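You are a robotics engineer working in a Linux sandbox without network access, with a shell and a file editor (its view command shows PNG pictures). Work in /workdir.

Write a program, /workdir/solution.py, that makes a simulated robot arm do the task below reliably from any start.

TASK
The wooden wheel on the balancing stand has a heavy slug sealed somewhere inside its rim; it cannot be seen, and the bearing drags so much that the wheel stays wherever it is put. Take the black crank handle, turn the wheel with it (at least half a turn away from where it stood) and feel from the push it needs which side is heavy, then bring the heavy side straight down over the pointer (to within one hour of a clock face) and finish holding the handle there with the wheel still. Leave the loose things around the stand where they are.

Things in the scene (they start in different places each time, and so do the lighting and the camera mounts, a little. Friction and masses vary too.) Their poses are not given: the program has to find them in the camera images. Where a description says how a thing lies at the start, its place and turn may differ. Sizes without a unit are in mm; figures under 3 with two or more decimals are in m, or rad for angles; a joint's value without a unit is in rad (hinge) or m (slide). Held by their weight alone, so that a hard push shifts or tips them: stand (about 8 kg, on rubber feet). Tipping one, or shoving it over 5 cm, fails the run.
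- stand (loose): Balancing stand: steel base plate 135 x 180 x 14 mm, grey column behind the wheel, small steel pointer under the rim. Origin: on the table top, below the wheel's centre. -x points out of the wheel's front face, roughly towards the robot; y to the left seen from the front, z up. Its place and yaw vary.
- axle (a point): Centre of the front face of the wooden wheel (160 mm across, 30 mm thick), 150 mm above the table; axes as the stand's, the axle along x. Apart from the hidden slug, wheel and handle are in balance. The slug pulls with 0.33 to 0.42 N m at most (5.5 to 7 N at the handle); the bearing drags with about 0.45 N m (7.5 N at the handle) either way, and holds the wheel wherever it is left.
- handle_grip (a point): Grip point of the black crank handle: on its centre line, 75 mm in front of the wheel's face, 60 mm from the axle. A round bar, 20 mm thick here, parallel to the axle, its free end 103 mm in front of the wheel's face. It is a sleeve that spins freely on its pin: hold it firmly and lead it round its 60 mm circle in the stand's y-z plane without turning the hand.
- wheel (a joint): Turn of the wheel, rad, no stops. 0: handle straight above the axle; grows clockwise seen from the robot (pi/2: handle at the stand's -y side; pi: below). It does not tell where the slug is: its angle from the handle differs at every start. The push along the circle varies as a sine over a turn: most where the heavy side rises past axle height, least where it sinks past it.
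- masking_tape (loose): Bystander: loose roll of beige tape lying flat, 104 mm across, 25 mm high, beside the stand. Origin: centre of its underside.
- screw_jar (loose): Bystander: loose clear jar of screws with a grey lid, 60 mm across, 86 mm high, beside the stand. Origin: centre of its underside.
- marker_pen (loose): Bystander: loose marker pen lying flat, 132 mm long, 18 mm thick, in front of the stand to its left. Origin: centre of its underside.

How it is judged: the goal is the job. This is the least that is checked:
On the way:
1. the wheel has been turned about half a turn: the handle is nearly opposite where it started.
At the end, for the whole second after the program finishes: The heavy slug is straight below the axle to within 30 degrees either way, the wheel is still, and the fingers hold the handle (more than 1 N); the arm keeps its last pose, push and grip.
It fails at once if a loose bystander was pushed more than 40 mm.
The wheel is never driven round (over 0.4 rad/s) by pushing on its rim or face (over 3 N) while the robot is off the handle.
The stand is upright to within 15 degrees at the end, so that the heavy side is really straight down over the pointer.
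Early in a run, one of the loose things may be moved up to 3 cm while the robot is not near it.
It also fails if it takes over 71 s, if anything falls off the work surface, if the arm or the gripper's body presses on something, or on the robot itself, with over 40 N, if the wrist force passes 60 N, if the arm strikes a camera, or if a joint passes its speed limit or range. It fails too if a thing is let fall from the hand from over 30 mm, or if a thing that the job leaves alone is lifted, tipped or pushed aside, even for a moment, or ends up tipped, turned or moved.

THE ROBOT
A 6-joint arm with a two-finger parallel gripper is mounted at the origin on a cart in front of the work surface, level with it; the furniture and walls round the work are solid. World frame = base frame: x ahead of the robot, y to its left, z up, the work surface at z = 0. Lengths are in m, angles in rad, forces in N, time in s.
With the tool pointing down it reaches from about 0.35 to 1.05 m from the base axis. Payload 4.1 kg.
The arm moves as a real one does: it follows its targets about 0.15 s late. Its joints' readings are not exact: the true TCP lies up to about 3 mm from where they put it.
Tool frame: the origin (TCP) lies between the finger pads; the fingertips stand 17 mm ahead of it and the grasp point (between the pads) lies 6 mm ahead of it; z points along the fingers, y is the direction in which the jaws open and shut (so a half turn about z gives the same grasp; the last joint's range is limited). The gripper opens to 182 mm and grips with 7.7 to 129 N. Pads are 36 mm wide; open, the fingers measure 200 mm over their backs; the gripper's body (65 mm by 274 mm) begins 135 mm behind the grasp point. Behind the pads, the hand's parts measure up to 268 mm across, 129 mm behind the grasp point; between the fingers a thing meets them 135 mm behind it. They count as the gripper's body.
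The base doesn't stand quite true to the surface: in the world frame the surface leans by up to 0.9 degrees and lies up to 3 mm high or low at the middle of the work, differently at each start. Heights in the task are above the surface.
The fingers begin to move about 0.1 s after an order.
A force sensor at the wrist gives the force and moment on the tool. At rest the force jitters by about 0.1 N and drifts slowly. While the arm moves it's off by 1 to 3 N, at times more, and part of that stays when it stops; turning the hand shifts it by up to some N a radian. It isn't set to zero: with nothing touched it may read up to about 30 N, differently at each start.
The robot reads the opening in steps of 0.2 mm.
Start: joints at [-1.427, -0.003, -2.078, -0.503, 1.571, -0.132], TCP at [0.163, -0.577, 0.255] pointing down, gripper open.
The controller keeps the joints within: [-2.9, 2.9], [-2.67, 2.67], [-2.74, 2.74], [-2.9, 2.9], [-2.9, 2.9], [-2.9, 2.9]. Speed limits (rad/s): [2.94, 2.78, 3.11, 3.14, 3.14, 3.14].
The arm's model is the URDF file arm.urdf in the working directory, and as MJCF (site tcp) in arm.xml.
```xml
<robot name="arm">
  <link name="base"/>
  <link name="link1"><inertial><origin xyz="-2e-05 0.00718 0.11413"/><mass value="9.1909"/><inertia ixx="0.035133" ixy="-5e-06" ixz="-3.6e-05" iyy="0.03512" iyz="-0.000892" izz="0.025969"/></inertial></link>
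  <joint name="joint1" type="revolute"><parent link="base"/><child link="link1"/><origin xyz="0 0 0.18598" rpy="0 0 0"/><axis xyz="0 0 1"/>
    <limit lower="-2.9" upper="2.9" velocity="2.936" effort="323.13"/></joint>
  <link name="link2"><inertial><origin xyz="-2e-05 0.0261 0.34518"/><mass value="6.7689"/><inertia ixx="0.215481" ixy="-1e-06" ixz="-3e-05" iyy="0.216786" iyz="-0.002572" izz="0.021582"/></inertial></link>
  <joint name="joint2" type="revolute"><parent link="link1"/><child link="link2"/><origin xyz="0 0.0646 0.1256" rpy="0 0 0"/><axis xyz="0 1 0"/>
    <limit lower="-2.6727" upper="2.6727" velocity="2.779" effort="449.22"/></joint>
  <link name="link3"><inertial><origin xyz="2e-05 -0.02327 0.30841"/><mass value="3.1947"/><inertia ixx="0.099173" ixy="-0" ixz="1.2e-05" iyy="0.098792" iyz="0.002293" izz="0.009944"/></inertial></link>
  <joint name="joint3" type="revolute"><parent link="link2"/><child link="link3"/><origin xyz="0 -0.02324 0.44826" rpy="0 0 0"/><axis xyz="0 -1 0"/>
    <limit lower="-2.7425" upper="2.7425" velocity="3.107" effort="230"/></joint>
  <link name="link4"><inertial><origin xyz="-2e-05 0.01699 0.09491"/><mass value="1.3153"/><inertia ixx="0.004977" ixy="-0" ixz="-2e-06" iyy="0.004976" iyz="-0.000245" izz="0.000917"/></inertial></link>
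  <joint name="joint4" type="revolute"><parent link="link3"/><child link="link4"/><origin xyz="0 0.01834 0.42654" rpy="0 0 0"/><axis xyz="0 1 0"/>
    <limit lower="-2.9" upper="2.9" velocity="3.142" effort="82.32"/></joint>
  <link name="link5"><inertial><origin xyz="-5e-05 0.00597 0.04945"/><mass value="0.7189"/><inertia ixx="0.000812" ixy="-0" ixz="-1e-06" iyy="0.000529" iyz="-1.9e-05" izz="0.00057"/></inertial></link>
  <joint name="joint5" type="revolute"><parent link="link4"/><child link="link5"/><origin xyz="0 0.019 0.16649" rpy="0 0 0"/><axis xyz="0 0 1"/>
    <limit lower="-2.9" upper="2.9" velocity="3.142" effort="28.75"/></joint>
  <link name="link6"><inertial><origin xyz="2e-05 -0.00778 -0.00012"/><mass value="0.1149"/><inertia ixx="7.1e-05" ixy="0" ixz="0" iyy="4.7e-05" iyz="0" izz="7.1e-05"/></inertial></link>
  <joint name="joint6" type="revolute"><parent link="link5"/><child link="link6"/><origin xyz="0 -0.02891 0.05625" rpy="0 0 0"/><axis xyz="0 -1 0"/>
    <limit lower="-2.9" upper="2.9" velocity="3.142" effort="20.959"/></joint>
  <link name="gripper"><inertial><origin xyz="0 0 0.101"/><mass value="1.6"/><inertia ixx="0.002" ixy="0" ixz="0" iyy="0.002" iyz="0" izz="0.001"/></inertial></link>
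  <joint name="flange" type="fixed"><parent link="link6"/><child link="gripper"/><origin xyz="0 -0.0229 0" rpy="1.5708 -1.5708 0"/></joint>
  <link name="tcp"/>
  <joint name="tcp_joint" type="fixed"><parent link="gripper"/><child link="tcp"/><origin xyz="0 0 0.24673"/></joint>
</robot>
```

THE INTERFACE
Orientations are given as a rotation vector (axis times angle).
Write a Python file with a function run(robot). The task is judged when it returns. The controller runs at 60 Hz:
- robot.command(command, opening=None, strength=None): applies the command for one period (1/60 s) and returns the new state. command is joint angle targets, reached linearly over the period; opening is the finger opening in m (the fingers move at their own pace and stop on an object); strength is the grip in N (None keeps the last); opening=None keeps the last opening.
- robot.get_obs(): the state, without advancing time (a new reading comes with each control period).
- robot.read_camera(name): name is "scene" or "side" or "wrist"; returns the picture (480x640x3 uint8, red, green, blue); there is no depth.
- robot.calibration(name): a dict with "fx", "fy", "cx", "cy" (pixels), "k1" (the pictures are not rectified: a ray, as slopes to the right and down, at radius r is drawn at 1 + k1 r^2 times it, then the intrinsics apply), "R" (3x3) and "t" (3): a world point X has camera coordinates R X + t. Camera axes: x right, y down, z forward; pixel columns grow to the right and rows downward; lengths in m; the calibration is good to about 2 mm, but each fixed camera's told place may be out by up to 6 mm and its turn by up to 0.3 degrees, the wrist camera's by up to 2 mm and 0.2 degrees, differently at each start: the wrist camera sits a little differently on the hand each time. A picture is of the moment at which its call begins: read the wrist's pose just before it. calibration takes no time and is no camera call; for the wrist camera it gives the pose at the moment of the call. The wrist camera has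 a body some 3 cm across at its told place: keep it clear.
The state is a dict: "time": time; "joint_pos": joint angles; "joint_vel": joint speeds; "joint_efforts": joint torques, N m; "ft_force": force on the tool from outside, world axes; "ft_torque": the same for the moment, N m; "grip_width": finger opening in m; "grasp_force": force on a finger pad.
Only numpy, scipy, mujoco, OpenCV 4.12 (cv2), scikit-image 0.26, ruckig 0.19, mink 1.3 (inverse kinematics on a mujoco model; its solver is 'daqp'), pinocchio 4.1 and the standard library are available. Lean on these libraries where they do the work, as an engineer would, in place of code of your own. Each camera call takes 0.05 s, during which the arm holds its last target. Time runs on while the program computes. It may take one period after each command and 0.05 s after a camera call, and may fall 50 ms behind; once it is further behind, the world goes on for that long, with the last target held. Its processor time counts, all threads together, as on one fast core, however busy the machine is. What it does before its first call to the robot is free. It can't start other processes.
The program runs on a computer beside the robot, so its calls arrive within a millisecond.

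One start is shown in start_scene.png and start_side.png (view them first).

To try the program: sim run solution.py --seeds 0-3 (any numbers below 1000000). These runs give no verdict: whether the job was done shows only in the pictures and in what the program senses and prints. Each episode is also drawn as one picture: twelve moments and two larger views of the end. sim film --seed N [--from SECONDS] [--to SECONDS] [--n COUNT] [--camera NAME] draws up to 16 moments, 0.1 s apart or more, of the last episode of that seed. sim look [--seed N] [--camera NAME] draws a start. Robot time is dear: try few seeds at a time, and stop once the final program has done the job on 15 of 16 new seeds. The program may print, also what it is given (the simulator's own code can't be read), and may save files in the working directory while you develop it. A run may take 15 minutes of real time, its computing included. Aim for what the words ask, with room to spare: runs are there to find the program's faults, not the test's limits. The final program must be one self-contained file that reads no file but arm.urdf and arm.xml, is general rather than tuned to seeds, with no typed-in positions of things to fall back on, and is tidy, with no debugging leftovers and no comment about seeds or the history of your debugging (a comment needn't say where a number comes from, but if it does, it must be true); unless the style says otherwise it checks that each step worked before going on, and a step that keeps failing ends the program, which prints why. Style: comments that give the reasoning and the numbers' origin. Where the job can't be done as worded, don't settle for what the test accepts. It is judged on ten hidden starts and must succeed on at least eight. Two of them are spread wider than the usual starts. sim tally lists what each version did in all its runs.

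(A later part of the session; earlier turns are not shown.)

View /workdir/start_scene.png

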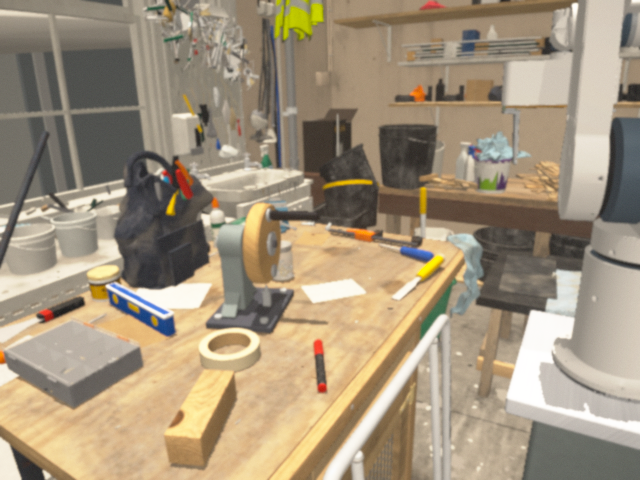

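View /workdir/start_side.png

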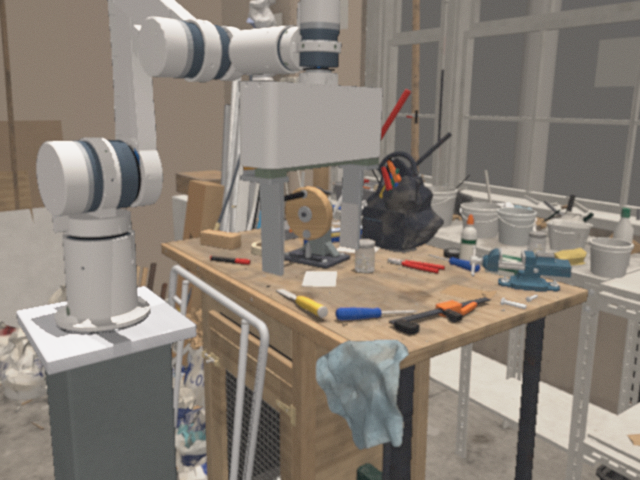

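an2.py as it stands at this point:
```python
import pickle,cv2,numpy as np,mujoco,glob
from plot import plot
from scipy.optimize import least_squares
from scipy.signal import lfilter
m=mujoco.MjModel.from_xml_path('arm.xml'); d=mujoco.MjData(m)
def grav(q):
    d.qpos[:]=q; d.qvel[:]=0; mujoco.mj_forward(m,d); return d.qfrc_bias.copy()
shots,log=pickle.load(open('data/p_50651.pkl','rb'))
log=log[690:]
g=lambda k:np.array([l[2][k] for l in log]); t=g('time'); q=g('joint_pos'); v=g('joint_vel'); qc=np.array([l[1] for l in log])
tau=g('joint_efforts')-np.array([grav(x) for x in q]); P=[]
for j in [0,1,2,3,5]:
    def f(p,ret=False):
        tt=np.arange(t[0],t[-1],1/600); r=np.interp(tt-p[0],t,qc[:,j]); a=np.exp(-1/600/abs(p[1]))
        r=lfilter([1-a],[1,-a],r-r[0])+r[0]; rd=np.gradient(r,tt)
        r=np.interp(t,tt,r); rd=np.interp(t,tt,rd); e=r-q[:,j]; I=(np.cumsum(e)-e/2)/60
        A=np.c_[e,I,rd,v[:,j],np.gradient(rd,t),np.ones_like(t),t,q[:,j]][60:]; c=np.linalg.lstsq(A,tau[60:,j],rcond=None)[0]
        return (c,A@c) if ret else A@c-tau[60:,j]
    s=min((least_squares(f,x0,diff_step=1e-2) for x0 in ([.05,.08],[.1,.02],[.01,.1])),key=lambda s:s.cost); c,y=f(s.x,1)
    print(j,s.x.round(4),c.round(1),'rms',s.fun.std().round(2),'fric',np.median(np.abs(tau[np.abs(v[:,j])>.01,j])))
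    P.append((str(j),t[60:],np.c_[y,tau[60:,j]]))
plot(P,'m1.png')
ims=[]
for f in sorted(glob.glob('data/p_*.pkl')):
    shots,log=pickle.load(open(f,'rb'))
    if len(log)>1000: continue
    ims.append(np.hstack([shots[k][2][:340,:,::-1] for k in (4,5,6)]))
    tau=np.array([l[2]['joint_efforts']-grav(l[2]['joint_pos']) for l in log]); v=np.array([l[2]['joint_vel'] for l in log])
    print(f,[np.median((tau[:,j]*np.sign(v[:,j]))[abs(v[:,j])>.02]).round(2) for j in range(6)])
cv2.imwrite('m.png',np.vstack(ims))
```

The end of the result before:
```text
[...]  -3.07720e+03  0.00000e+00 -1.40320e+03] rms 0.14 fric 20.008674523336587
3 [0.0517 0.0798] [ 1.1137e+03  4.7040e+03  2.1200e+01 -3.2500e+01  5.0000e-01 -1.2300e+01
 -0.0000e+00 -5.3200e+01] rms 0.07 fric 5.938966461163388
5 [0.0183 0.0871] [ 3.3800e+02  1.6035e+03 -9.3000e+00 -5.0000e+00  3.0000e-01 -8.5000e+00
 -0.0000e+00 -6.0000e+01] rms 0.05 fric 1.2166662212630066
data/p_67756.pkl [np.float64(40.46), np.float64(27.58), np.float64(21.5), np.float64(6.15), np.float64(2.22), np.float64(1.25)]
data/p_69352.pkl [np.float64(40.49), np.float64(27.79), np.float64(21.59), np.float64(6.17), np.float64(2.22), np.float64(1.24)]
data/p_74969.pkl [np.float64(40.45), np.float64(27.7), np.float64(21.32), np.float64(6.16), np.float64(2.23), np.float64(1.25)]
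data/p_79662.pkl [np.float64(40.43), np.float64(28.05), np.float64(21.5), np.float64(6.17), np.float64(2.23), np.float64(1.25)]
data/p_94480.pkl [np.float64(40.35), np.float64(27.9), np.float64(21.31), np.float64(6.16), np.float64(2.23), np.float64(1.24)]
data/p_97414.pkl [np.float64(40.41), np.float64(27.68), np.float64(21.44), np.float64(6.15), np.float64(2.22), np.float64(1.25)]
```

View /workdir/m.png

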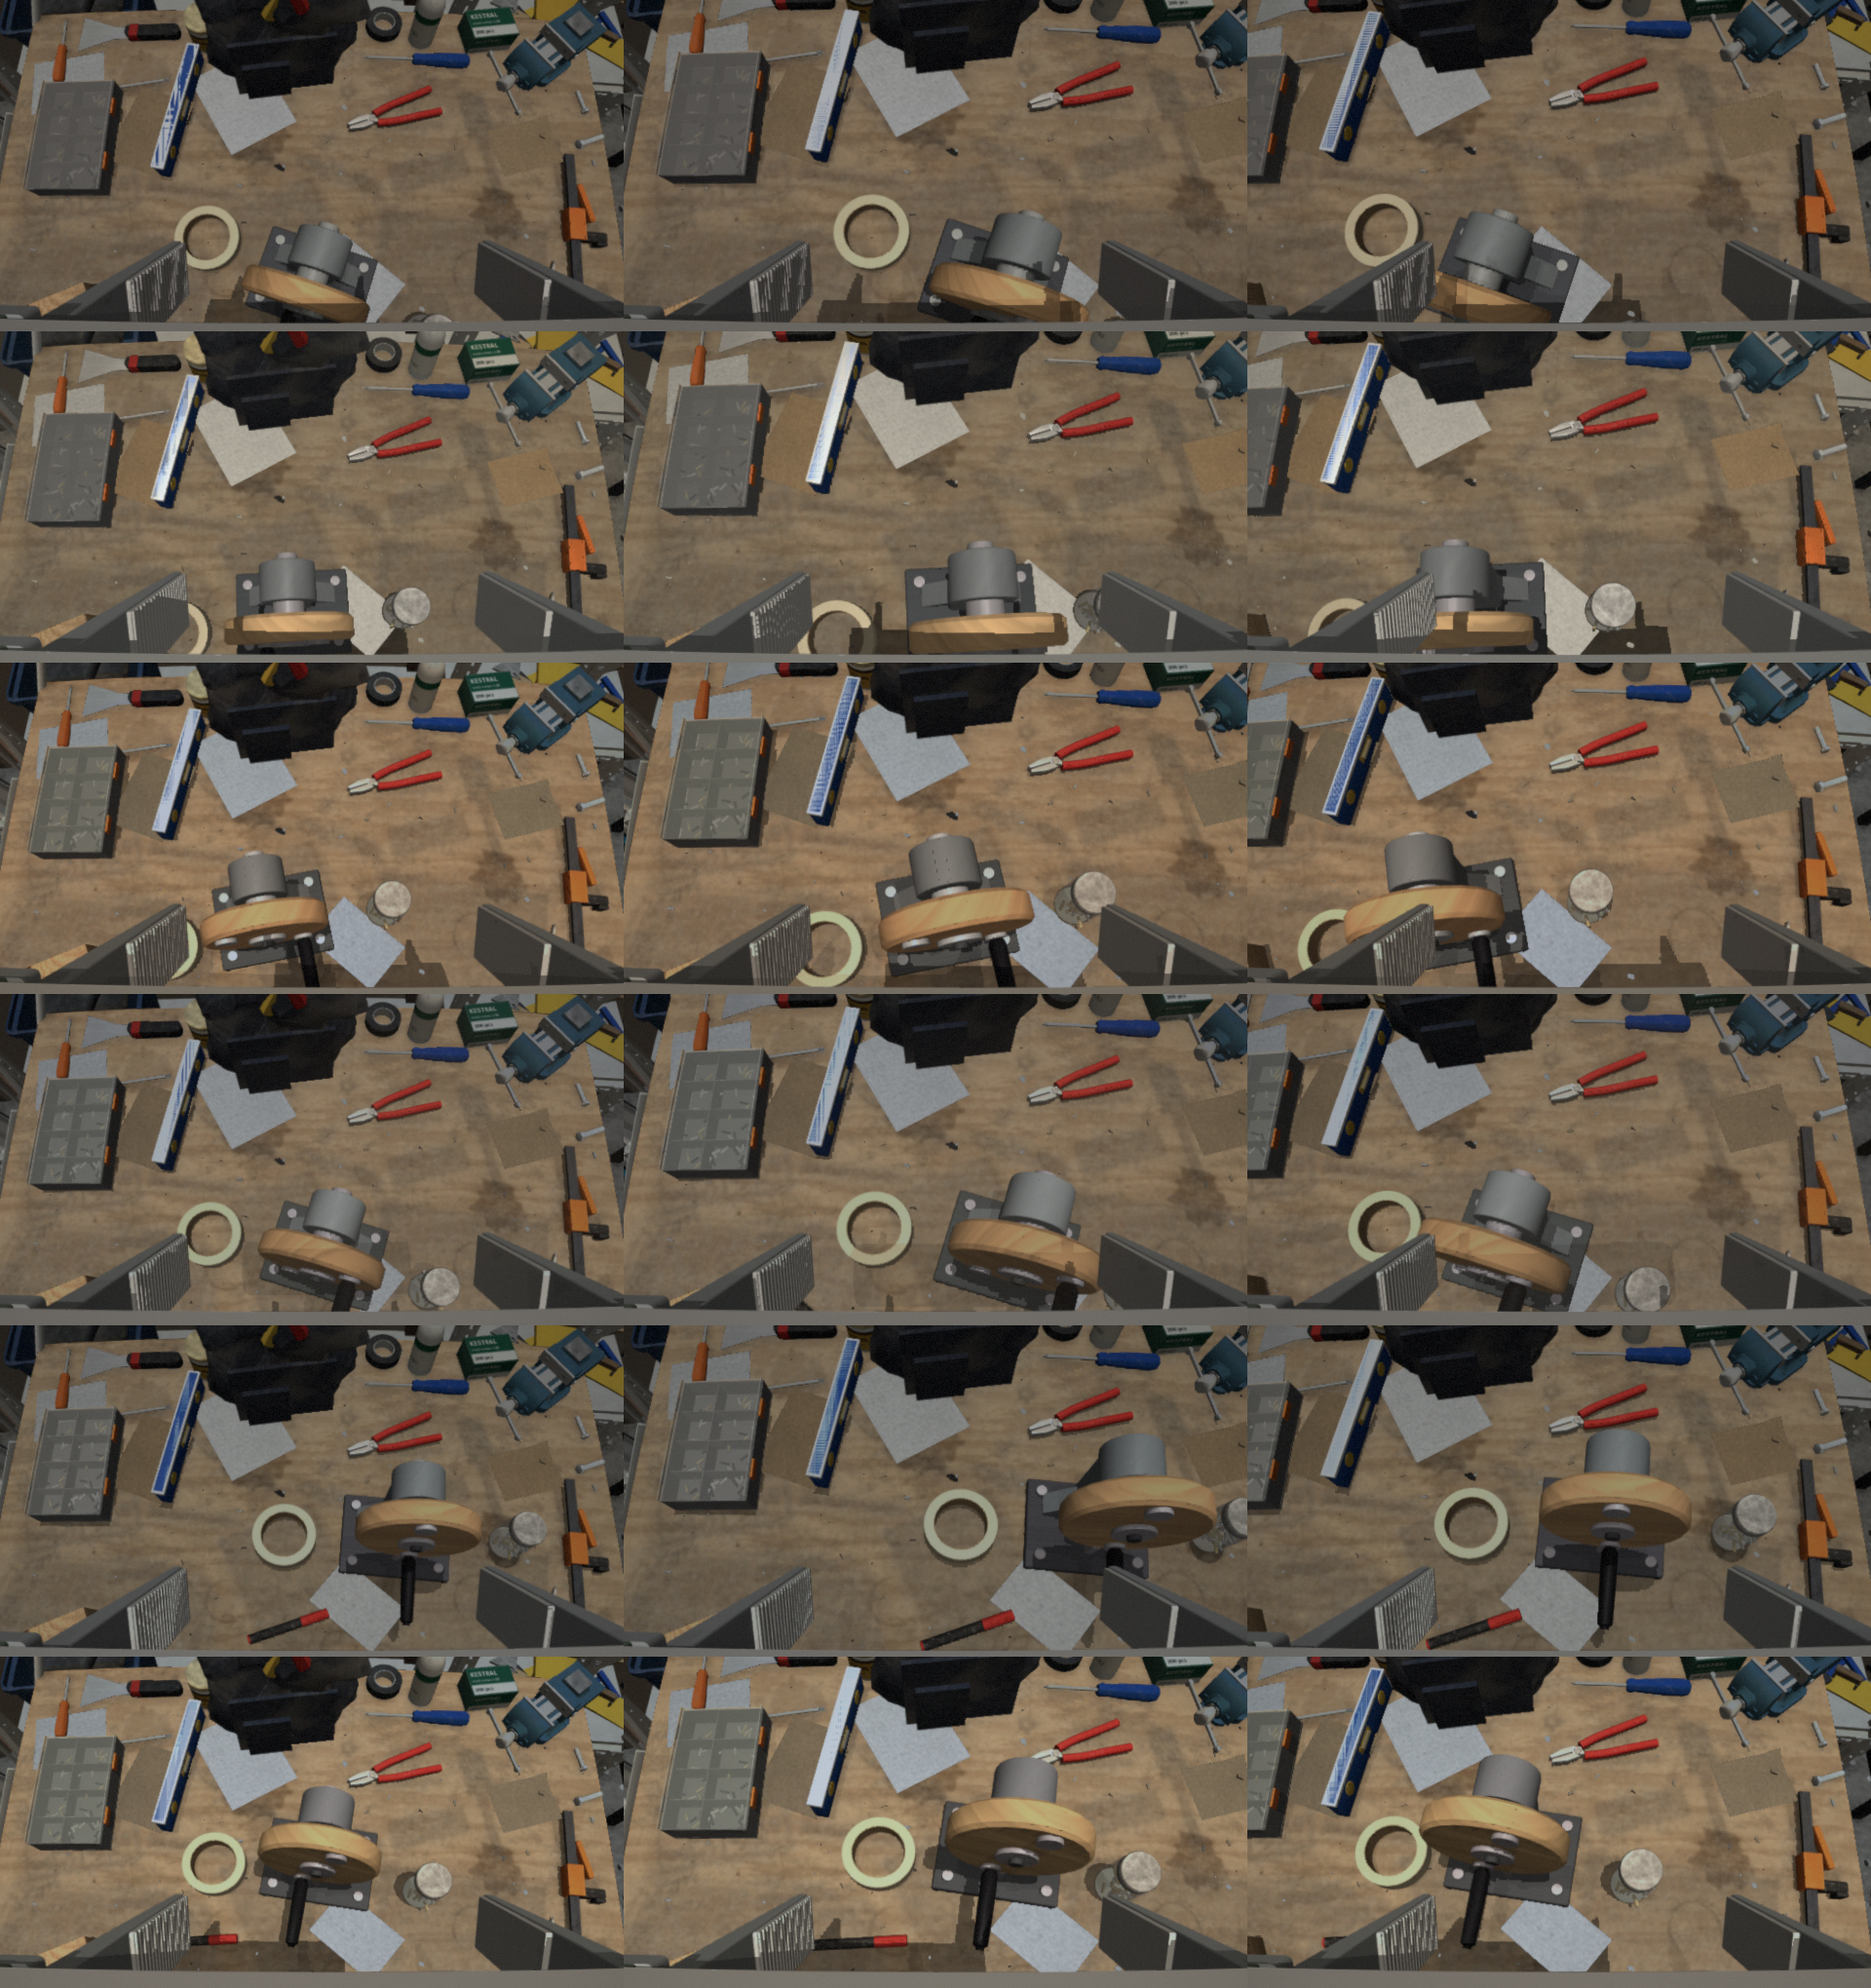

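```bash
cd /workdir; cat > an3.py <<'E'
import pickle,cv2,numpy as np,glob
rows=[]
for f in sorted(glob.glob('data/p_*.pkl')):
    shots,log=pickle.load(open(f,'rb')); r=[]
    for k,(y,x) in ((2,(160,190)),(3,(130,210)),(4,(130,200))):
        im=shots[k][2][y:y+200,x:x+240]; a=im.astype(np.float32)+8
        w=(a[...,0]-a[...,2])/(a[...,0]+a[...,2])
        r+=[im[...,::-1],cv2.applyColorMap(np.clip((w+.1)*450,0,255).astype(np.uint8),cv2.COLORMAP_JET)]
    rows.append(np.hstack(r))
cv2.imwrite('m.png',cv2.resize(np.vstack(rows),None,fx=1.3,fy=1.3))
E
python an3.py
```

View /workdir/m.png

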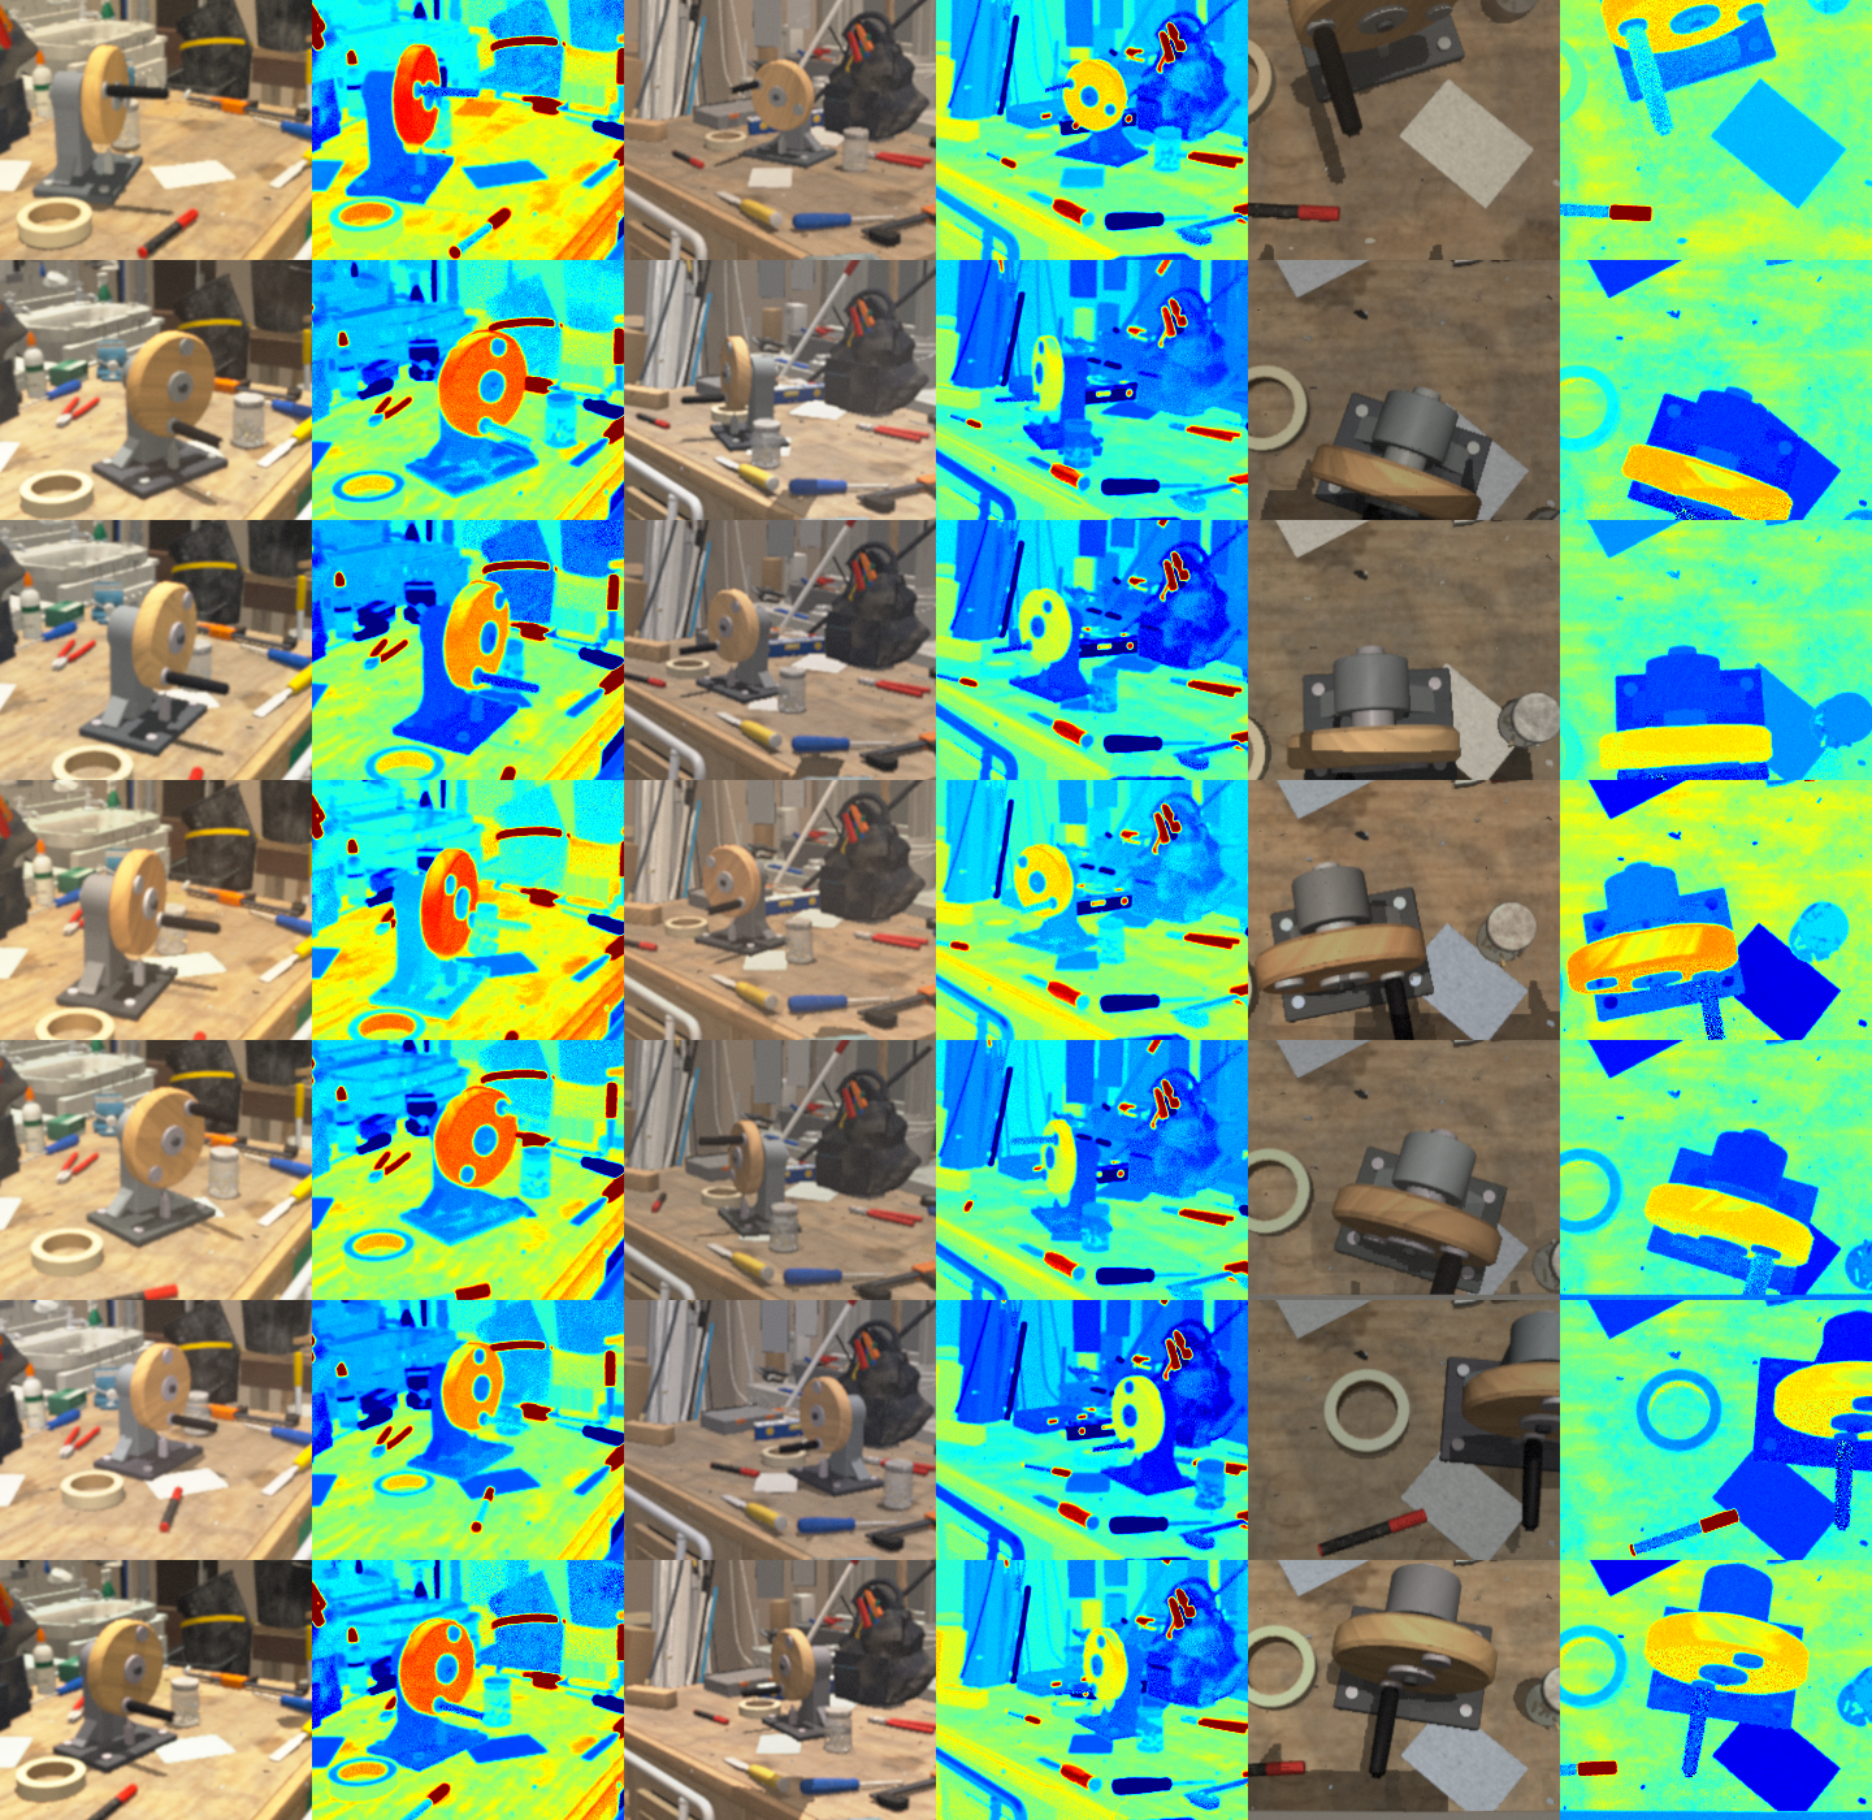

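```bash
cd /workdir; cat > an4.py <<'E'
exec(open('an2.py').read().split("for j in [0,1")[0].replace("log=log[690:]","log=log[0:]"))
# use the stretches where a joint is stuck or slow; common reference filter
tt=np.arange(t[0],t[-1],1/600)
def fit(j,p,sl):
    r=np.interp(tt-p[0],t,qc[:,j]); a=np.exp(-1/600/abs(p[1]))
    r=lfilter([1-a],[1,-a],r-r[0])+r[0]; rd=np.gradient(r,tt)
    r=np.interp(t,tt,r); rd=np.interp(t,tt,rd); e=r-q[:,j]; I=(np.cumsum(e)-e/2)/60
    A=np.c_[e,I,rd,v[:,j],np.ones_like(t),t,q[:,j]][sl]; c=np.linalg.lstsq(A,tau[sl,j],rcond=None)[0]
    return c,(A@c-tau[sl,j])
sl=slice(750,None)
for p in ([.03,.12],[.05,.1],[.075,.075],[.1,.05],[.12,.03],[0.14,0.005]):
    print(p)
    for j in (0,1,2,3,5):
        c,r=fit(j,p,sl); print('  ',j,c[:4].round(0),r.std().round(3),'Ti',round(c[0]/c[1],3))
# step response onset
i=np.where(np.array([l[0] for l in log])=='c0.6')[0]
qd=np.array([np.interp(t-0.143,t,qc[:,j]) for j in range(6)]).T
for j in (0,1,2,3,5):
    e=np.abs(q-qd)[i[120]:i[-30],j]; n=np.sum(np.diff(np.sign(np.diff(qc[i[120]:i[-30],j])))!=0); print(j,'area per reversal',e.sum()/60/n*1e3,n)
E
python an4.py
cat > vis.py <<'E'
import cv2
import numpy as np
from scipy.ndimage import map_coordinates
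from scipy.optimize import least_squares
from scipy.spatial.transform import Rotation

AXLE_HEIGHT=0.150; CRANK=0.060; GRIP_AHEAD=0.075
def radial(a): return np.array([0.0,-np.sin(a),np.cos(a)])
def rings(*sections, centre=(0, 0), n=48):
    a = np.linspace(0, 2 * np.pi, n, endpoint=False)
    return np.vstack([np.c_[np.full(n, x), centre[0] + r * np.cos(a), centre[1] + r * np.sin(a)] for x, r in sections])
def box(xs, ys, zs):
    return np.array([(x, y, z) for x in xs for y in ys for z in zs], float)
D=dict(hr=.010,hend=.103,cr=.014,ct=.004,wr=.012,wt=.003,hubr=.022,hubt=.004,ch=.004,R=.08,px=-.035,pz=.014,pw=.09,pl=.135,wc=.06)
def make(D):
  return [
    ('handle', rings((-0.012,D['hr']),(-D['hend'],D['hr']),centre=(0,CRANK),n=24), True),
    ('steel', rings((0,D['cr']),(-D['ct'],D['cr']),centre=(0,CRANK),n=24), True),
    ('steel', rings((0,D['wr']),(-D['wt'],D['wr']),centre=(0,-D['wc']),n=24), True),
    ('steel', rings((0,D['hubr']),(-D['hubt'],D['hubr']),n=24), False),
    ('wood', rings((0,D['R']-D['ch']),(D['ch'],D['R']),(.03-D['ch'],D['R']),(.03,D['R']-D['ch'])), False),
    ('steel', box((D['px'],D['px']+D['pl']),(-D['pw'],D['pw']),(-.15+.002,-.15+D['pz'])), False)]
PARTS=make(D)
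class View:
    def __init__(s,name,cal,im):
        s.name=name; s.cal=cal; s.R=np.asarray(cal['R']); s.t=np.asarray(cal['t']); s.im=im
        rgb=cv2.GaussianBlur(im.astype(np.float32),(0,0),0.8)+8
        s.warm=(rgb[...,0]-rgb[...,2])/(rgb[...,0]+rgb[...,2]); s.grey=rgb.mean(2); s.rgb=rgb
    def project(s,X):
        c=X@s.R.T+s.t; xy=c[...,:2]/c[...,2:]
        r2=np.minimum((xy**2).sum(-1,keepdims=True),2.0)
        return xy*(1+s.cal['k1']*r2)*(s.cal['fx'],s.cal['fy'])+(s.cal['cx'],s.cal['cy'])
def sample(img,uv,order=1):
    return map_coordinates(img,[uv[...,1],uv[...,0]],order=order,mode='nearest')
def frame(pose): return Rotation.from_euler('ZYX',pose[3:6]).as_matrix()
def place(pose,P,turns):
    c,s=np.cos(pose[6]),np.sin(pose[6])
    P=np.where(np.reshape(turns,(-1,1)),P@np.array([[1,0,0],[0,c,s],[0,-s,c]]),P)
    return P@frame(pose).T+pose[:3]
def search(views):
    wood=rings((0.0,0.04),(0.015,0.068),n=10)
    around=rings((0.015,0.105),n=12)
    steel=np.vstack([box((-.02,.03,.08),(-.07,.07),(-.138,)),box((.07,),(0,),(-.10,-.12)),[[0,0,0]]])
    P=np.vstack([wood,around,steel]).astype(np.float32)
    w=np.r_[np.full(len(wood),1/len(wood)),np.full(len(around),-.5/len(around)),np.full(len(steel),-.5/len(steel))]
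    def best(xs,ys,yaws):
        G=box(xs,ys,(AXLE_HEIGHT,)); out=[]
        for yaw in yaws:
            X=G[:,None]+P@Rotation.from_euler('z',yaw).as_matrix().T
            sc=sum(np.minimum(sample(v.warm,v.project(X),0),.45)@w for v in views)/len(views)
            out.append((sc.max(),*G[sc.argmax()][:2],yaw))
        return max(out)
    _,x,y,_=best(np.arange(.35,1.0,.012),np.arange(-.4,.4,.012),(-.5,0,.5))
    f=np.arange(-.024,.025,.004)
    sc,x,y,yaw=best(x+f,y+f,np.arange(-.9,.91,.06))
    return np.array([x,y,AXLE_HEIGHT,yaw,0,0,0]),sc
def find_handle(views,pose):
    bar=np.c_[np.linspace(-.02,-.095,8),np.zeros(8),np.full(8,CRANK)]
    discs=np.array([[0,0,CRANK],[0,0,-CRANK]])
    angles=np.arange(0,2*np.pi,.04); sc=[]
    for a in angles:
        p=np.r_[pose[:6],a]; B=place(p,bar,True); Dd=place(p,discs,True)
        sc.append(sum(np.log(sample(v.grey,v.project(B))).mean()+2*sample(v.warm,v.project(Dd)).mean() for v in views))
    return np.r_[pose[:6],angles[np.argmin(sc)]]
def edges(v,pose,shift,reach,parts=None):
    covered=np.zeros(v.grey.shape,np.uint8); out=[]
    steps=np.arange(-reach-1,reach+1.1,.5)
    for k,(kind,P,turns) in enumerate(parts or PARTS):
        uv=v.project(place(pose,P,turns))+shift
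        hull=cv2.convexHull(uv.astype(np.float32),returnPoints=False).ravel()
        loop=np.r_[hull,hull[0]]; seg=np.diff(uv[loop],axis=0); L=np.linalg.norm(seg,axis=1); arc=np.r_[0,np.cumsum(L)]
        at=np.arange(1,arc[-1],3.0); i=np.searchsorted(arc,at)-1; f=((at-arc[i])/L[i])[:,None]
        Q=P[loop[i]]*(1-f)+P[loop[i+1]]*f
        n=seg[i,::-1]*(1,-1)/L[i,None]
        px=v.project(place(pose,Q,turns))+shift
        ok=(sample(covered,px,0)==0)&np.all((px>reach+2)&(px<np.array(covered.shape[::-1])-reach-3),axis=1)
        if kind=='handle': ok&=Q[:,0]<-.02
        cv2.fillConvexPoly(covered,np.rint(uv[hull]).astype(np.int32),1); cv2.polylines(covered,[np.rint(uv[hull]).astype(np.int32)],True,1,3)
        line=px[:,None]+steps[:,None]*n[:,None]
        if kind=='handle':
            prof=sample(v.grey,line); prof=prof/sample(v.grey,px-2*n)[:,None]*.25
        else:
            prof=sample(v.warm,line)*(-1 if kind=='wood' else 1)
        g=prof[:,4:]-prof[:,:-4]
        j=np.clip(g.argmax(1),1,g.shape[1]-2); r=np.arange(len(j)); a,b,c=g[r,j-1],g[r,j],g[r,j+1]
        found=ok&(b>.025)&(b>=a)&(b>=c)
        off=steps[j+2]+.25*(a-c)/np.minimum(a-2*b+c,-1e-9)
        out.append(dict(k=k,Q=Q[found],n=n[found],px=(px+off[:,None]*n)[found],turns=np.full(found.sum(),turns),kind=kind,seen=ok.sum(),off=off[found]))
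    return out
def refine(views,pose,reaches=(8,5,3,2)):
    x=np.r_[pose,np.zeros(2*len(views))]
    slack=np.repeat([0.3 if v.name=='wrist' else 3. for v in views],2)
    for reach in reaches:
        E=[edges(v,x[:7],x[7+2*i:9+2*i],reach) for i,v in enumerate(views)]
        M=[[np.concatenate([e[k] for e in es]) for k in ('Q','turns','px','n')] for es in E]
        def res(x):
            r=[((v.project(place(x[:7],Q,t))+x[7+2*i:9+2*i]-px)*n).sum(1) for i,(v,(Q,t,px,n)) in enumerate(zip(views,M))]
            r=np.concatenate(r); sc=reach/4
            r=np.sign(r)*sc*np.sqrt(np.log1p((r/sc)**2))
            return np.r_[r,2*x[7:]/slack,2*(x[2]-AXLE_HEIGHT)/.004,2*x[4:6]/.01]
        x=least_squares(res,x,x_scale=np.r_[[.001]*3,[.01]*4,np.ones(len(slack))],max_nfev=8).x
    E=[edges(v,x[:7],x[7+2*i:9+2*i],3) for i,v in enumerate(views)]
    return x,E
def draw(v,x,i,E,z=3,S=110):
    c=v.project(x[:3]+[-.02,0,-.03]).astype(int); im=(255*(v.im[...,::-1]/255)**.7).astype(np.uint8)
    S=S if v.name=='wrist' else 66; z=440/(2*S)
    im=cv2.warpAffine(im,np.array([[z,0,-z*(c[0]-S)],[0,z,-z*(c[1]-S)]],float),(440,440),flags=cv2.INTER_CUBIC)
    for e in E:
        for p,o,n in zip(e['px'],e['off'],e['n']): cv2.circle(im,tuple(np.rint((p-o*n-c+S)*z).astype(int)),1,(0,255,0) if abs(o)<1 else (0,0,255),-1)
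    return im
E
cat > tv.py <<'E'
from vis import *
import pickle,glob,time
np.set_printoptions(precision=4,suppress=True,linewidth=200)
rows=[]
for f in sorted(glob.glob('data/p_*.pkl')):
    shots,log=pickle.load(open(f,'rb')); V=[View(*s[:3]) for s in shots]
    t0=time.time(); p,sc=search(V[2:4]); t1=time.time(); p=find_handle(V[2:4],p); t2=time.time()
    x1,E=refine(V[2:4],p); t3=time.time()
    x,E=refine(V[2:7],x1[:7]); t4=time.time()
    print(f,round(sc,3),np.diff([t0,t1,t2,t3,t4]));print(' ',p);print(' ',x1);print(' ',x)
    rows.append(np.hstack([draw(V[2+i],x,i,E[i]) for i in (0,1,2,3)]))
cv2.imwrite('m.png',np.vstack([rows[k] for k in (0,3,5,6)]))
E
OMP_NUM_THREADS=1 python tv.py
```

View /workdir/m.png

```text
[0.03, 0.12]
   0 [ 4613. 18591.   351.  -387.] 0.484 Ti 0.248
   1 [ 6528. 25536.   435.  -476.] 0.281 Ti 0.256
   2 [ 3293. 13073.   159.  -182.] 0.254 Ti 0.252
   3 [1161. 4701.   25.  -34.] 0.115 Ti 0.247
   5 [ 390. 1640.    2.   -6.] 0.062 Ti 0.238
[0.05, 0.1]
   0 [ 4712. 18477.   396.  -390.] 0.228 Ti 0.255
   1 [ 6568. 25560.   492.  -478.] 0.257 Ti 0.257
   2 [ 3353. 13103.   187.  -182.] 0.148 Ti 0.256
   3 [1195. 4705.   34.  -33.] 0.07 Ti 0.254
   5 [ 407. 1612.    6.   -5.] 0.053 Ti 0.253
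[0.075, 0.075]
   0 [ 4813. 18340.   440.  -392.] 0.459 Ti 0.262
   1 [ 6607. 25597.   548.  -481.] 0.266 Ti 0.258
   2 [ 3409. 13154.   216.  -183.] 0.232 Ti 0.259
   3 [1224. 4722.   44.  -32.] 0.1 Ti 0.259
   5 [ 422. 1576.    9.   -4.] 0.061 Ti 0.268
[0.1, 0.05]
   0 [ 4887. 18214.   470.  -392.] 0.878 Ti 0.268
   1 [ 6638. 25634.   589.  -484.] 0.303 Ti 0.259
   2 [ 3446. 13211.   237.  -184.] 0.399 Ti 0.261
   3 [1238. 4745.   51.  -32.] 0.171 Ti 0.261
   5 [ 425. 1542.   11.   -4.] 0.085 Ti 0.276
[0.12, 0.03]
   0 [ 4919. 18142.   485.  -392.] 1.136 Ti 0.271
   1 [ 6652. 25657.   609.  -485.] 0.333 Ti 0.259
   2 [ 3462. 13246.   248.  -185.] 0.502 Ti 0.261
   3 [1242. 4760.   55.  -32.] 0.217 Ti 0.261
   5 [ 423. 1523.   11.   -3.] 0.102 Ti 0.278
[0.14, 0.005]
   0 [ 4811. 18175.   471.  -396.] 1.118 Ti 0.265
   1 [ 6520. 25658.   588.  -486.] 0.331 Ti 0.254
   2 [ 3391. 13254.   238.  -187.] 0.504 Ti 0.256
   3 [1217. 4768.   52.  -33.] 0.227 Ti 0.255
   5 [ 412. 1517.   11.   -4.] 0.109 Ti 0.272
0 area per reversal 3.364174171002103 2
1 area per reversal 1.8918968840182404 1
2 area per reversal 3.2048214633771095 1
3 area per reversal 2.8644721172261596 1
5 area per reversal 1.5501707846041783 2
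data/p_50651.pkl 0.229 [0.0993 0.0178 0.069  0.1996]
  [0.658 0.036 0.15  0.18  0.    0.    5.04 ]
  [ 0.6577  0.0322  0.1483  0.3169  0.0008  0.001   5.1106 -0.0525  1.9546  0.8749  1.0125]
  [ 0.6571  0.0321  0.1501  0.3114  0.0083  0.0067  5.0976 -0.2652  2.6117  1.0257  1.4374 -0.1282 -0.0578  0.0382  0.3818  0.0449 -0.3193]
data/p_67756.pkl 0.199 [0.0858 0.0178 0.0624 0.1738]
  [ 0.51   0.016  0.15  -0.3    0.     0.     3.48 ]
  [ 0.5034  0.0286  0.1506 -0.3161 -0.0024 -0.0022  3.3684  0.0349 -0.3183 -0.0865 -0.9832]
  [ 0.5114  0.0254  0.1505 -0.3194 -0.0001  0.0102  3.3781  2.4543  0.5446 -3.0776 -0.8438 -0.0393 -0.1235 -0.0397  0.1346  0.0567 -0.0592]
data/p_69352.pkl 0.198 [0.0915 0.0182 0.0637 0.1821]
  [ 0.506  0.04   0.15  -0.     0.     0.     3.52 ]
  [ 0.5094  0.0384  0.1486  0.0509 -0.0066 -0.0012  3.7018 -0.3743  0.0689 -0.2283  1.7247]
  [ 0.5089  0.0393  0.1469  0.0543 -0.0118  0.0095  3.7051 -0.3712 -0.8982  0.1285  1.1728 -0.0729 -0.1534  0.0831  0.1964 -0.0462 -0.0792]
data/p_74969.pkl 0.187 [0.0868 0.0177 0.0633 0.193 ]
  [0.554 0.064 0.15  0.12  0.    0.    2.32 ]
  [ 0.5569  0.0658  0.1504  0.2043  0.0006 -0.0013  2.3271 -0.0721 -1.0785 -0.264   1.3794]
  [ 0.5539  0.0683  0.1495  0.2004  0.0068 -0.001   2.3204 -0.5232 -1.9488  1.0523  1.1665 -0.0763 -0.0856  0.0508  0.2704  0.0108 -0.1784]
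data/p_79662.pkl 0.176 [0.082  0.0174 0.0586 0.1771]
  [ 0.542  0.004  0.15  -0.18   0.     0.     0.64 ]
  [ 0.5444  0.0061  0.152  -0.2967  0.0003 -0.0001  0.6733 -0.2075 -1.9523 -0.2439  0.0949]
  [ 0.5487  0.0049  0.1509 -0.297   0.0076 -0.0029  0.6833  1.2192 -1.9077 -1.708  -0.1866 -0.0975 -0.0843  0.0069  0.1413  0.073  -0.0678]
data/p_94480.pkl 0.218 [0.083  0.0176 0.0596 0.1887]
  [ 0.63 -0.12  0.15 -0.06  0.    0.    3.12]
  [ 0.6311 -0.1185  0.1525 -0.1028 -0.0036 -0.0002  3.0659  0.3246 -1.5673  0.1207 -1.5197]
  [ 0.629  -0.1243  0.1515 -0.092   0.0111  0.0063  3.0646 -1.8669 -1.2069 -0.8249 -2.2973 -0.2021 -0.0868  0.0681  0.3104  0.0968 -0.1909]
data/p_97414.pkl 0.231 [0.0841 0.0176 0.06   0.1899]
  [ 0.634  0.016  0.15  -0.12   0.     0.     3.56 ]
  [ 0.6349  0.0113  0.1514 -0.1452 -0.0038  0.0013  3.4499 -0.5485 -0.9567 -0.8243 -1.3031]
  [ 0.6377  0.0045  0.1488 -0.153   0.0072  0.0163  3.4848 -1.3722 -1.0921 -3.0613 -2.4501 -0.1616 -0.0716  0.0549  0.3555  0.054  -0.2717]
```

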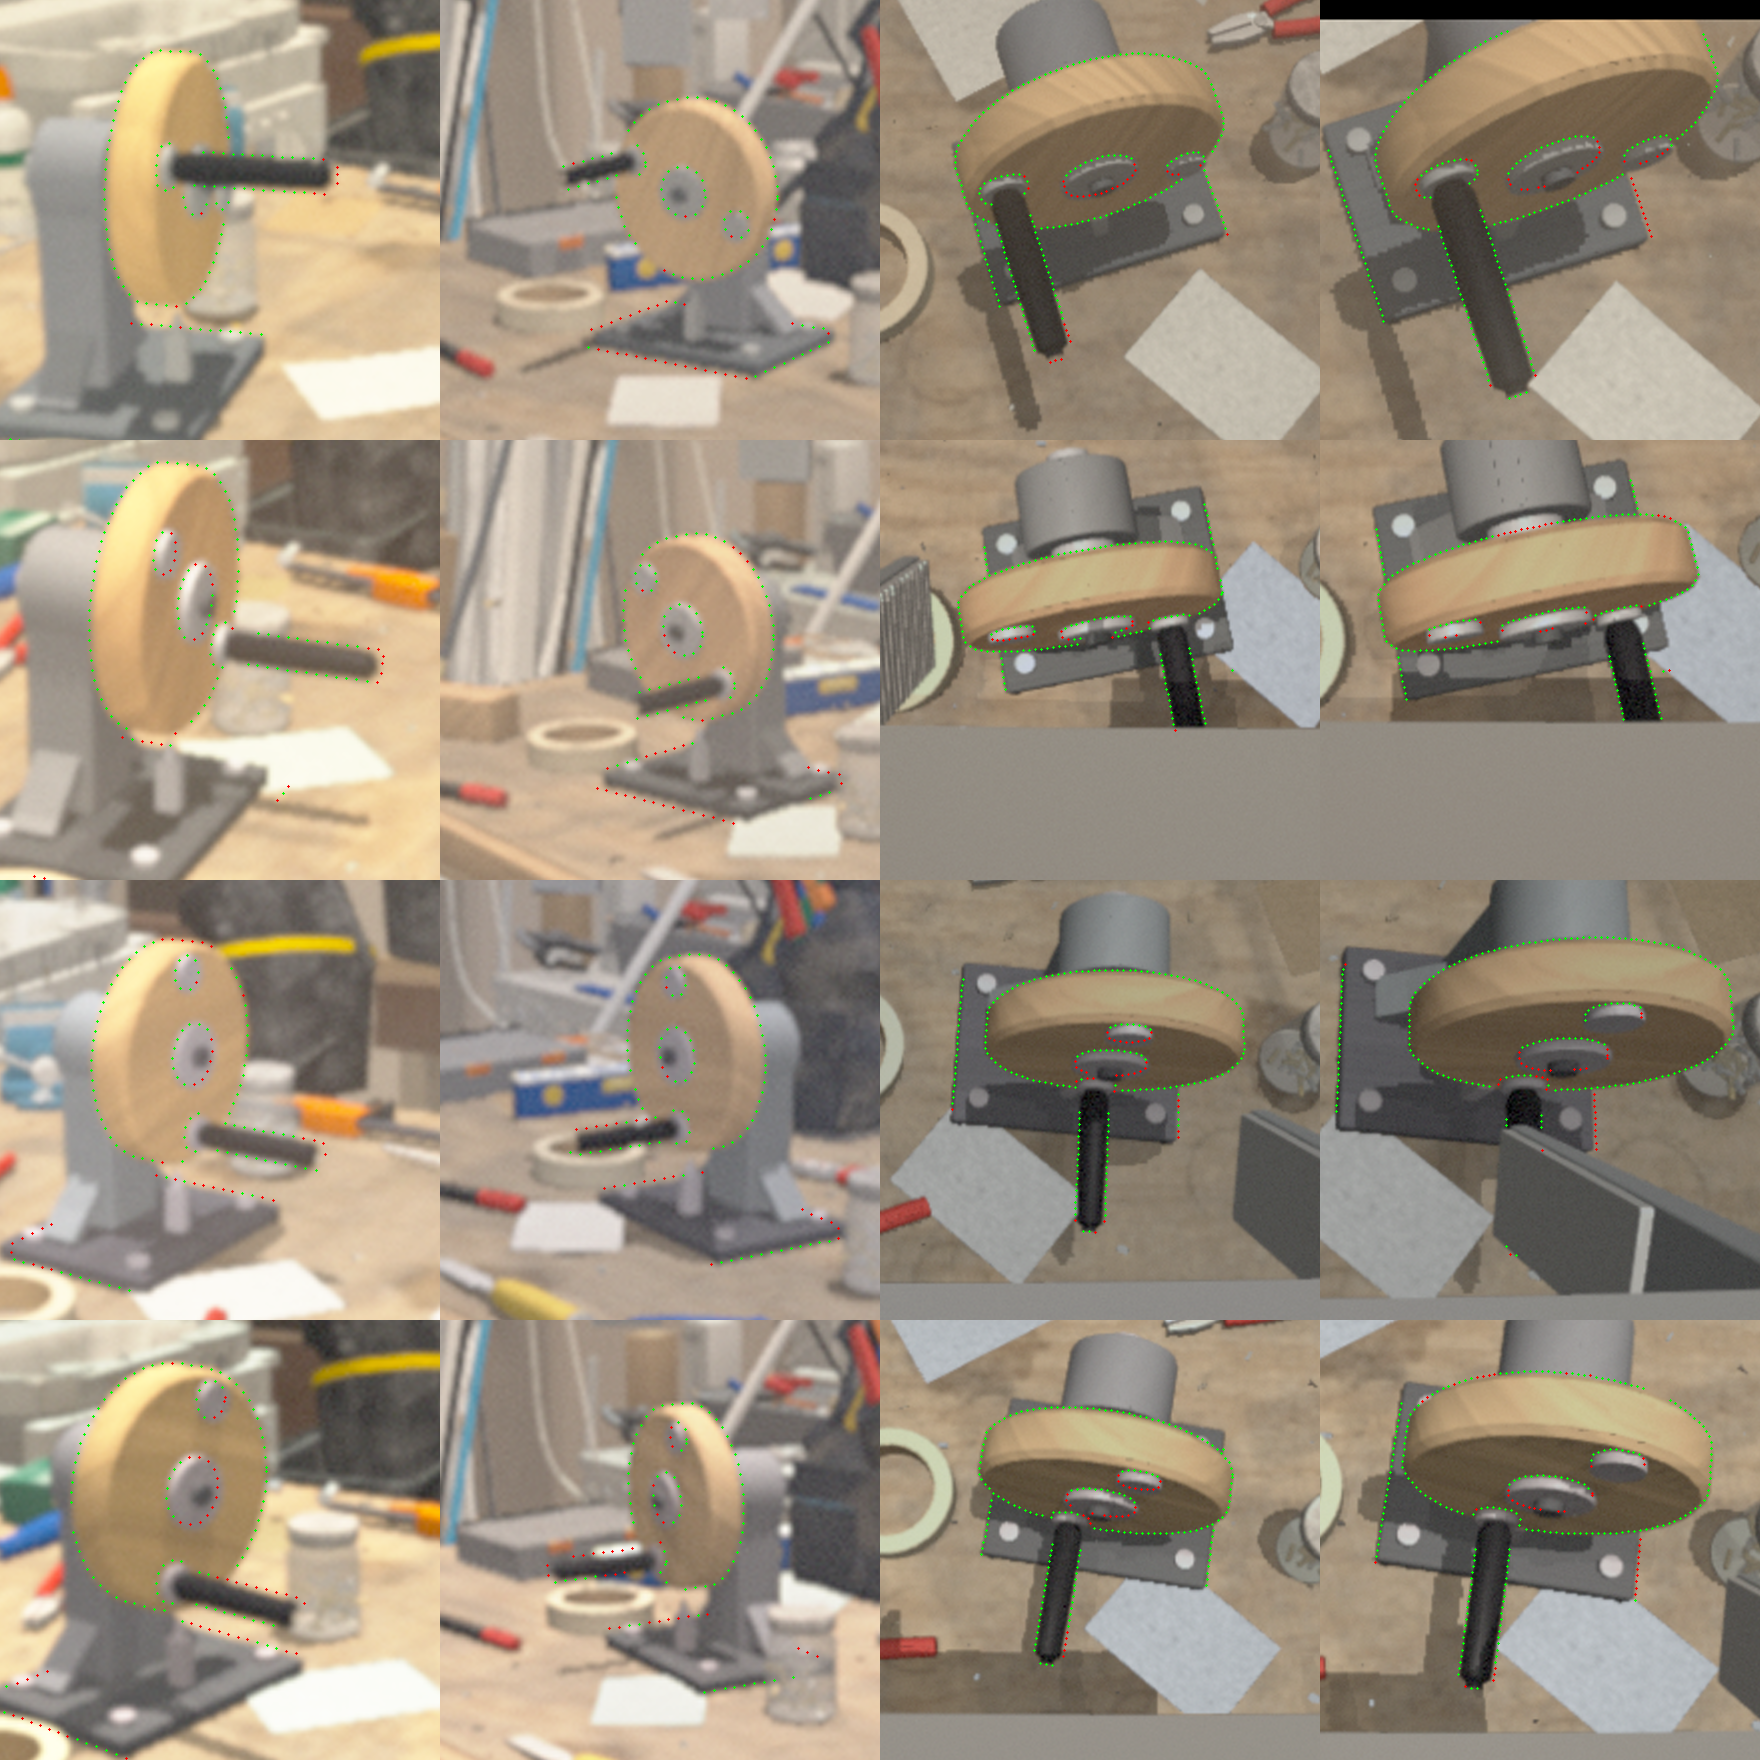

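```bash
cd /workdir; sed -i "s/('handle', rings((-0.012,D\['hr'\]),(-D\['hend'\],D\['hr'\]),/('handle', rings((-0.012,D['h0']),(-.04,D['h1']),(-.075,D['hr']),(-D['hend'],D['he']),/; s/D=dict(/D=dict(h0=.009,h1=.01,he=.009,pb=.002,/; s/-.15+.002/-.15+D['pb']/" vis.py
cat > cal.py <<'E'
import vis; from vis import *
import pickle,glob
S=[]
for f in sorted(glob.glob('data/p_*.pkl')):
    shots,log=pickle.load(open(f,'rb')); V=[View(*s[:3]) for s in shots][2:7]
    p=find_handle(V[:2],search(V[:2])[0]); x=refine(V[:2],p)[0]; S.append([V,refine(V,x[:7])[0]])
part=dict(h0=0,h1=0,hr=0,he=0,hend=0,cr=1,ct=1,wr=2,wt=2,wc=2,hubr=3,hubt=3,ch=4,R=4,px=5,pz=5,pb=5,pw=5,pl=5)
def score(D,k):
    P=make(D); a=b=0
    for V,x in S:
        for i,v in enumerate(V):
            if i<2 and k<5: continue
            e=edges(v,x[:7],x[7+2*i:9+2*i],3,P[:k+1])[k]; a+=np.exp(-e['off']**2/1.).sum(); b+=e['seen']
    return a/b
D=dict(vis.D)
c=np.arange(-.05,-.01,.002); D['px']=c[np.argmax([score({**D,'px':v},5) for v in c])]
for it in range(3):
    for n,k in part.items():
        c=D[n]+np.arange(-3,4)*(.0007 if it==0 else .0003); sc=[score({**D,n:v},k) for v in c]; D[n]=c[np.argmax(sc)]
    vis.PARTS=make(D)
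    for s in S: s[1]=refine(s[0],s[1][:7])[0]
    print({k:round(float(v)*1e3,1) for k,v in D.items()},[round(score(D,k),2) for k in range(6)])
for s in S: print(s[1][:7].round(4))
E
OMP_NUM_THREADS=1 python cal.py
```

```text
{'h0': 9.7, 'h1': 10.0, 'he': 9.0, 'pb': 2.7, 'hr': 7.9, 'hend': 100.9, 'cr': 13.3, 'ct': 4.0, 'wr': 12.7, 'wt': 5.1, 'hubr': 24.1, 'hubt': 5.4, 'ch': 4.0, 'R': 80.0, 'px': -19.3, 'pz': 11.9, 'pw': 90.0, 'pl': 134.3, 'wc': 60.0} [np.float64(0.4), np.float64(0.49), np.float64(0.57), np.float64(0.64), np.float64(0.78), np.float64(0.56)]
{'h0': 10.3, 'h1': 10.0, 'he': 9.0, 'pb': 3.3, 'hr': 7.0, 'hend': 100.3, 'cr': 13.0, 'ct': 4.6, 'wr': 13.3, 'wt': 5.1, 'hubr': 23.8, 'hubt': 5.7, 'ch': 4.0, 'R': 80.0, 'px': -19.3, 'pz': 11.0, 'pw': 89.7, 'pl': 134.3, 'wc': 60.3} [np.float64(0.41), np.float64(0.51), np.float64(0.61), np.float64(0.66), np.float64(0.78), np.float64(0.59)]
{'h0': 10.3, 'h1': 10.0, 'he': 9.0, 'pb': 3.3, 'hr': 6.1, 'hend': 99.4, 'cr': 13.0, 'ct': 4.6, 'wr': 13.3, 'wt': 5.1, 'hubr': 23.5, 'hubt': 5.7, 'ch': 4.0, 'R': 80.0, 'px': -19.3, 'pz': 10.7, 'pw': 89.7, 'pl': 134.3, 'wc': 60.3} [np.float64(0.41), np.float64(0.51), np.float64(0.61), np.float64(0.66), np.float64(0.78), np.float64(0.59)]
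[0.6569 0.0322 0.1502 0.3101 0.0087 0.0063 5.1074]
[ 5.1140e-01  2.5300e-02  1.5120e-01 -3.1960e-01 -1.7000e-03  1.4300e-02
  3.3684e+00]
[ 0.5091  0.0393  0.1472  0.0562 -0.0166  0.0094  3.7164]
[5.5390e-01 6.8300e-02 1.4980e-01 1.9810e-01 4.4000e-03 6.0000e-04
 2.3154e+00]
[ 0.5485  0.0049  0.1515 -0.2959  0.0085  0.0008  0.677 ]
[ 0.6287 -0.1241  0.1519 -0.0903  0.0106  0.0068  3.0649]
[ 6.3720e-01  4.5000e-03  1.4970e-01 -1.5510e-01  1.9000e-03  1.8000e-02
  3.4839e+00]
```

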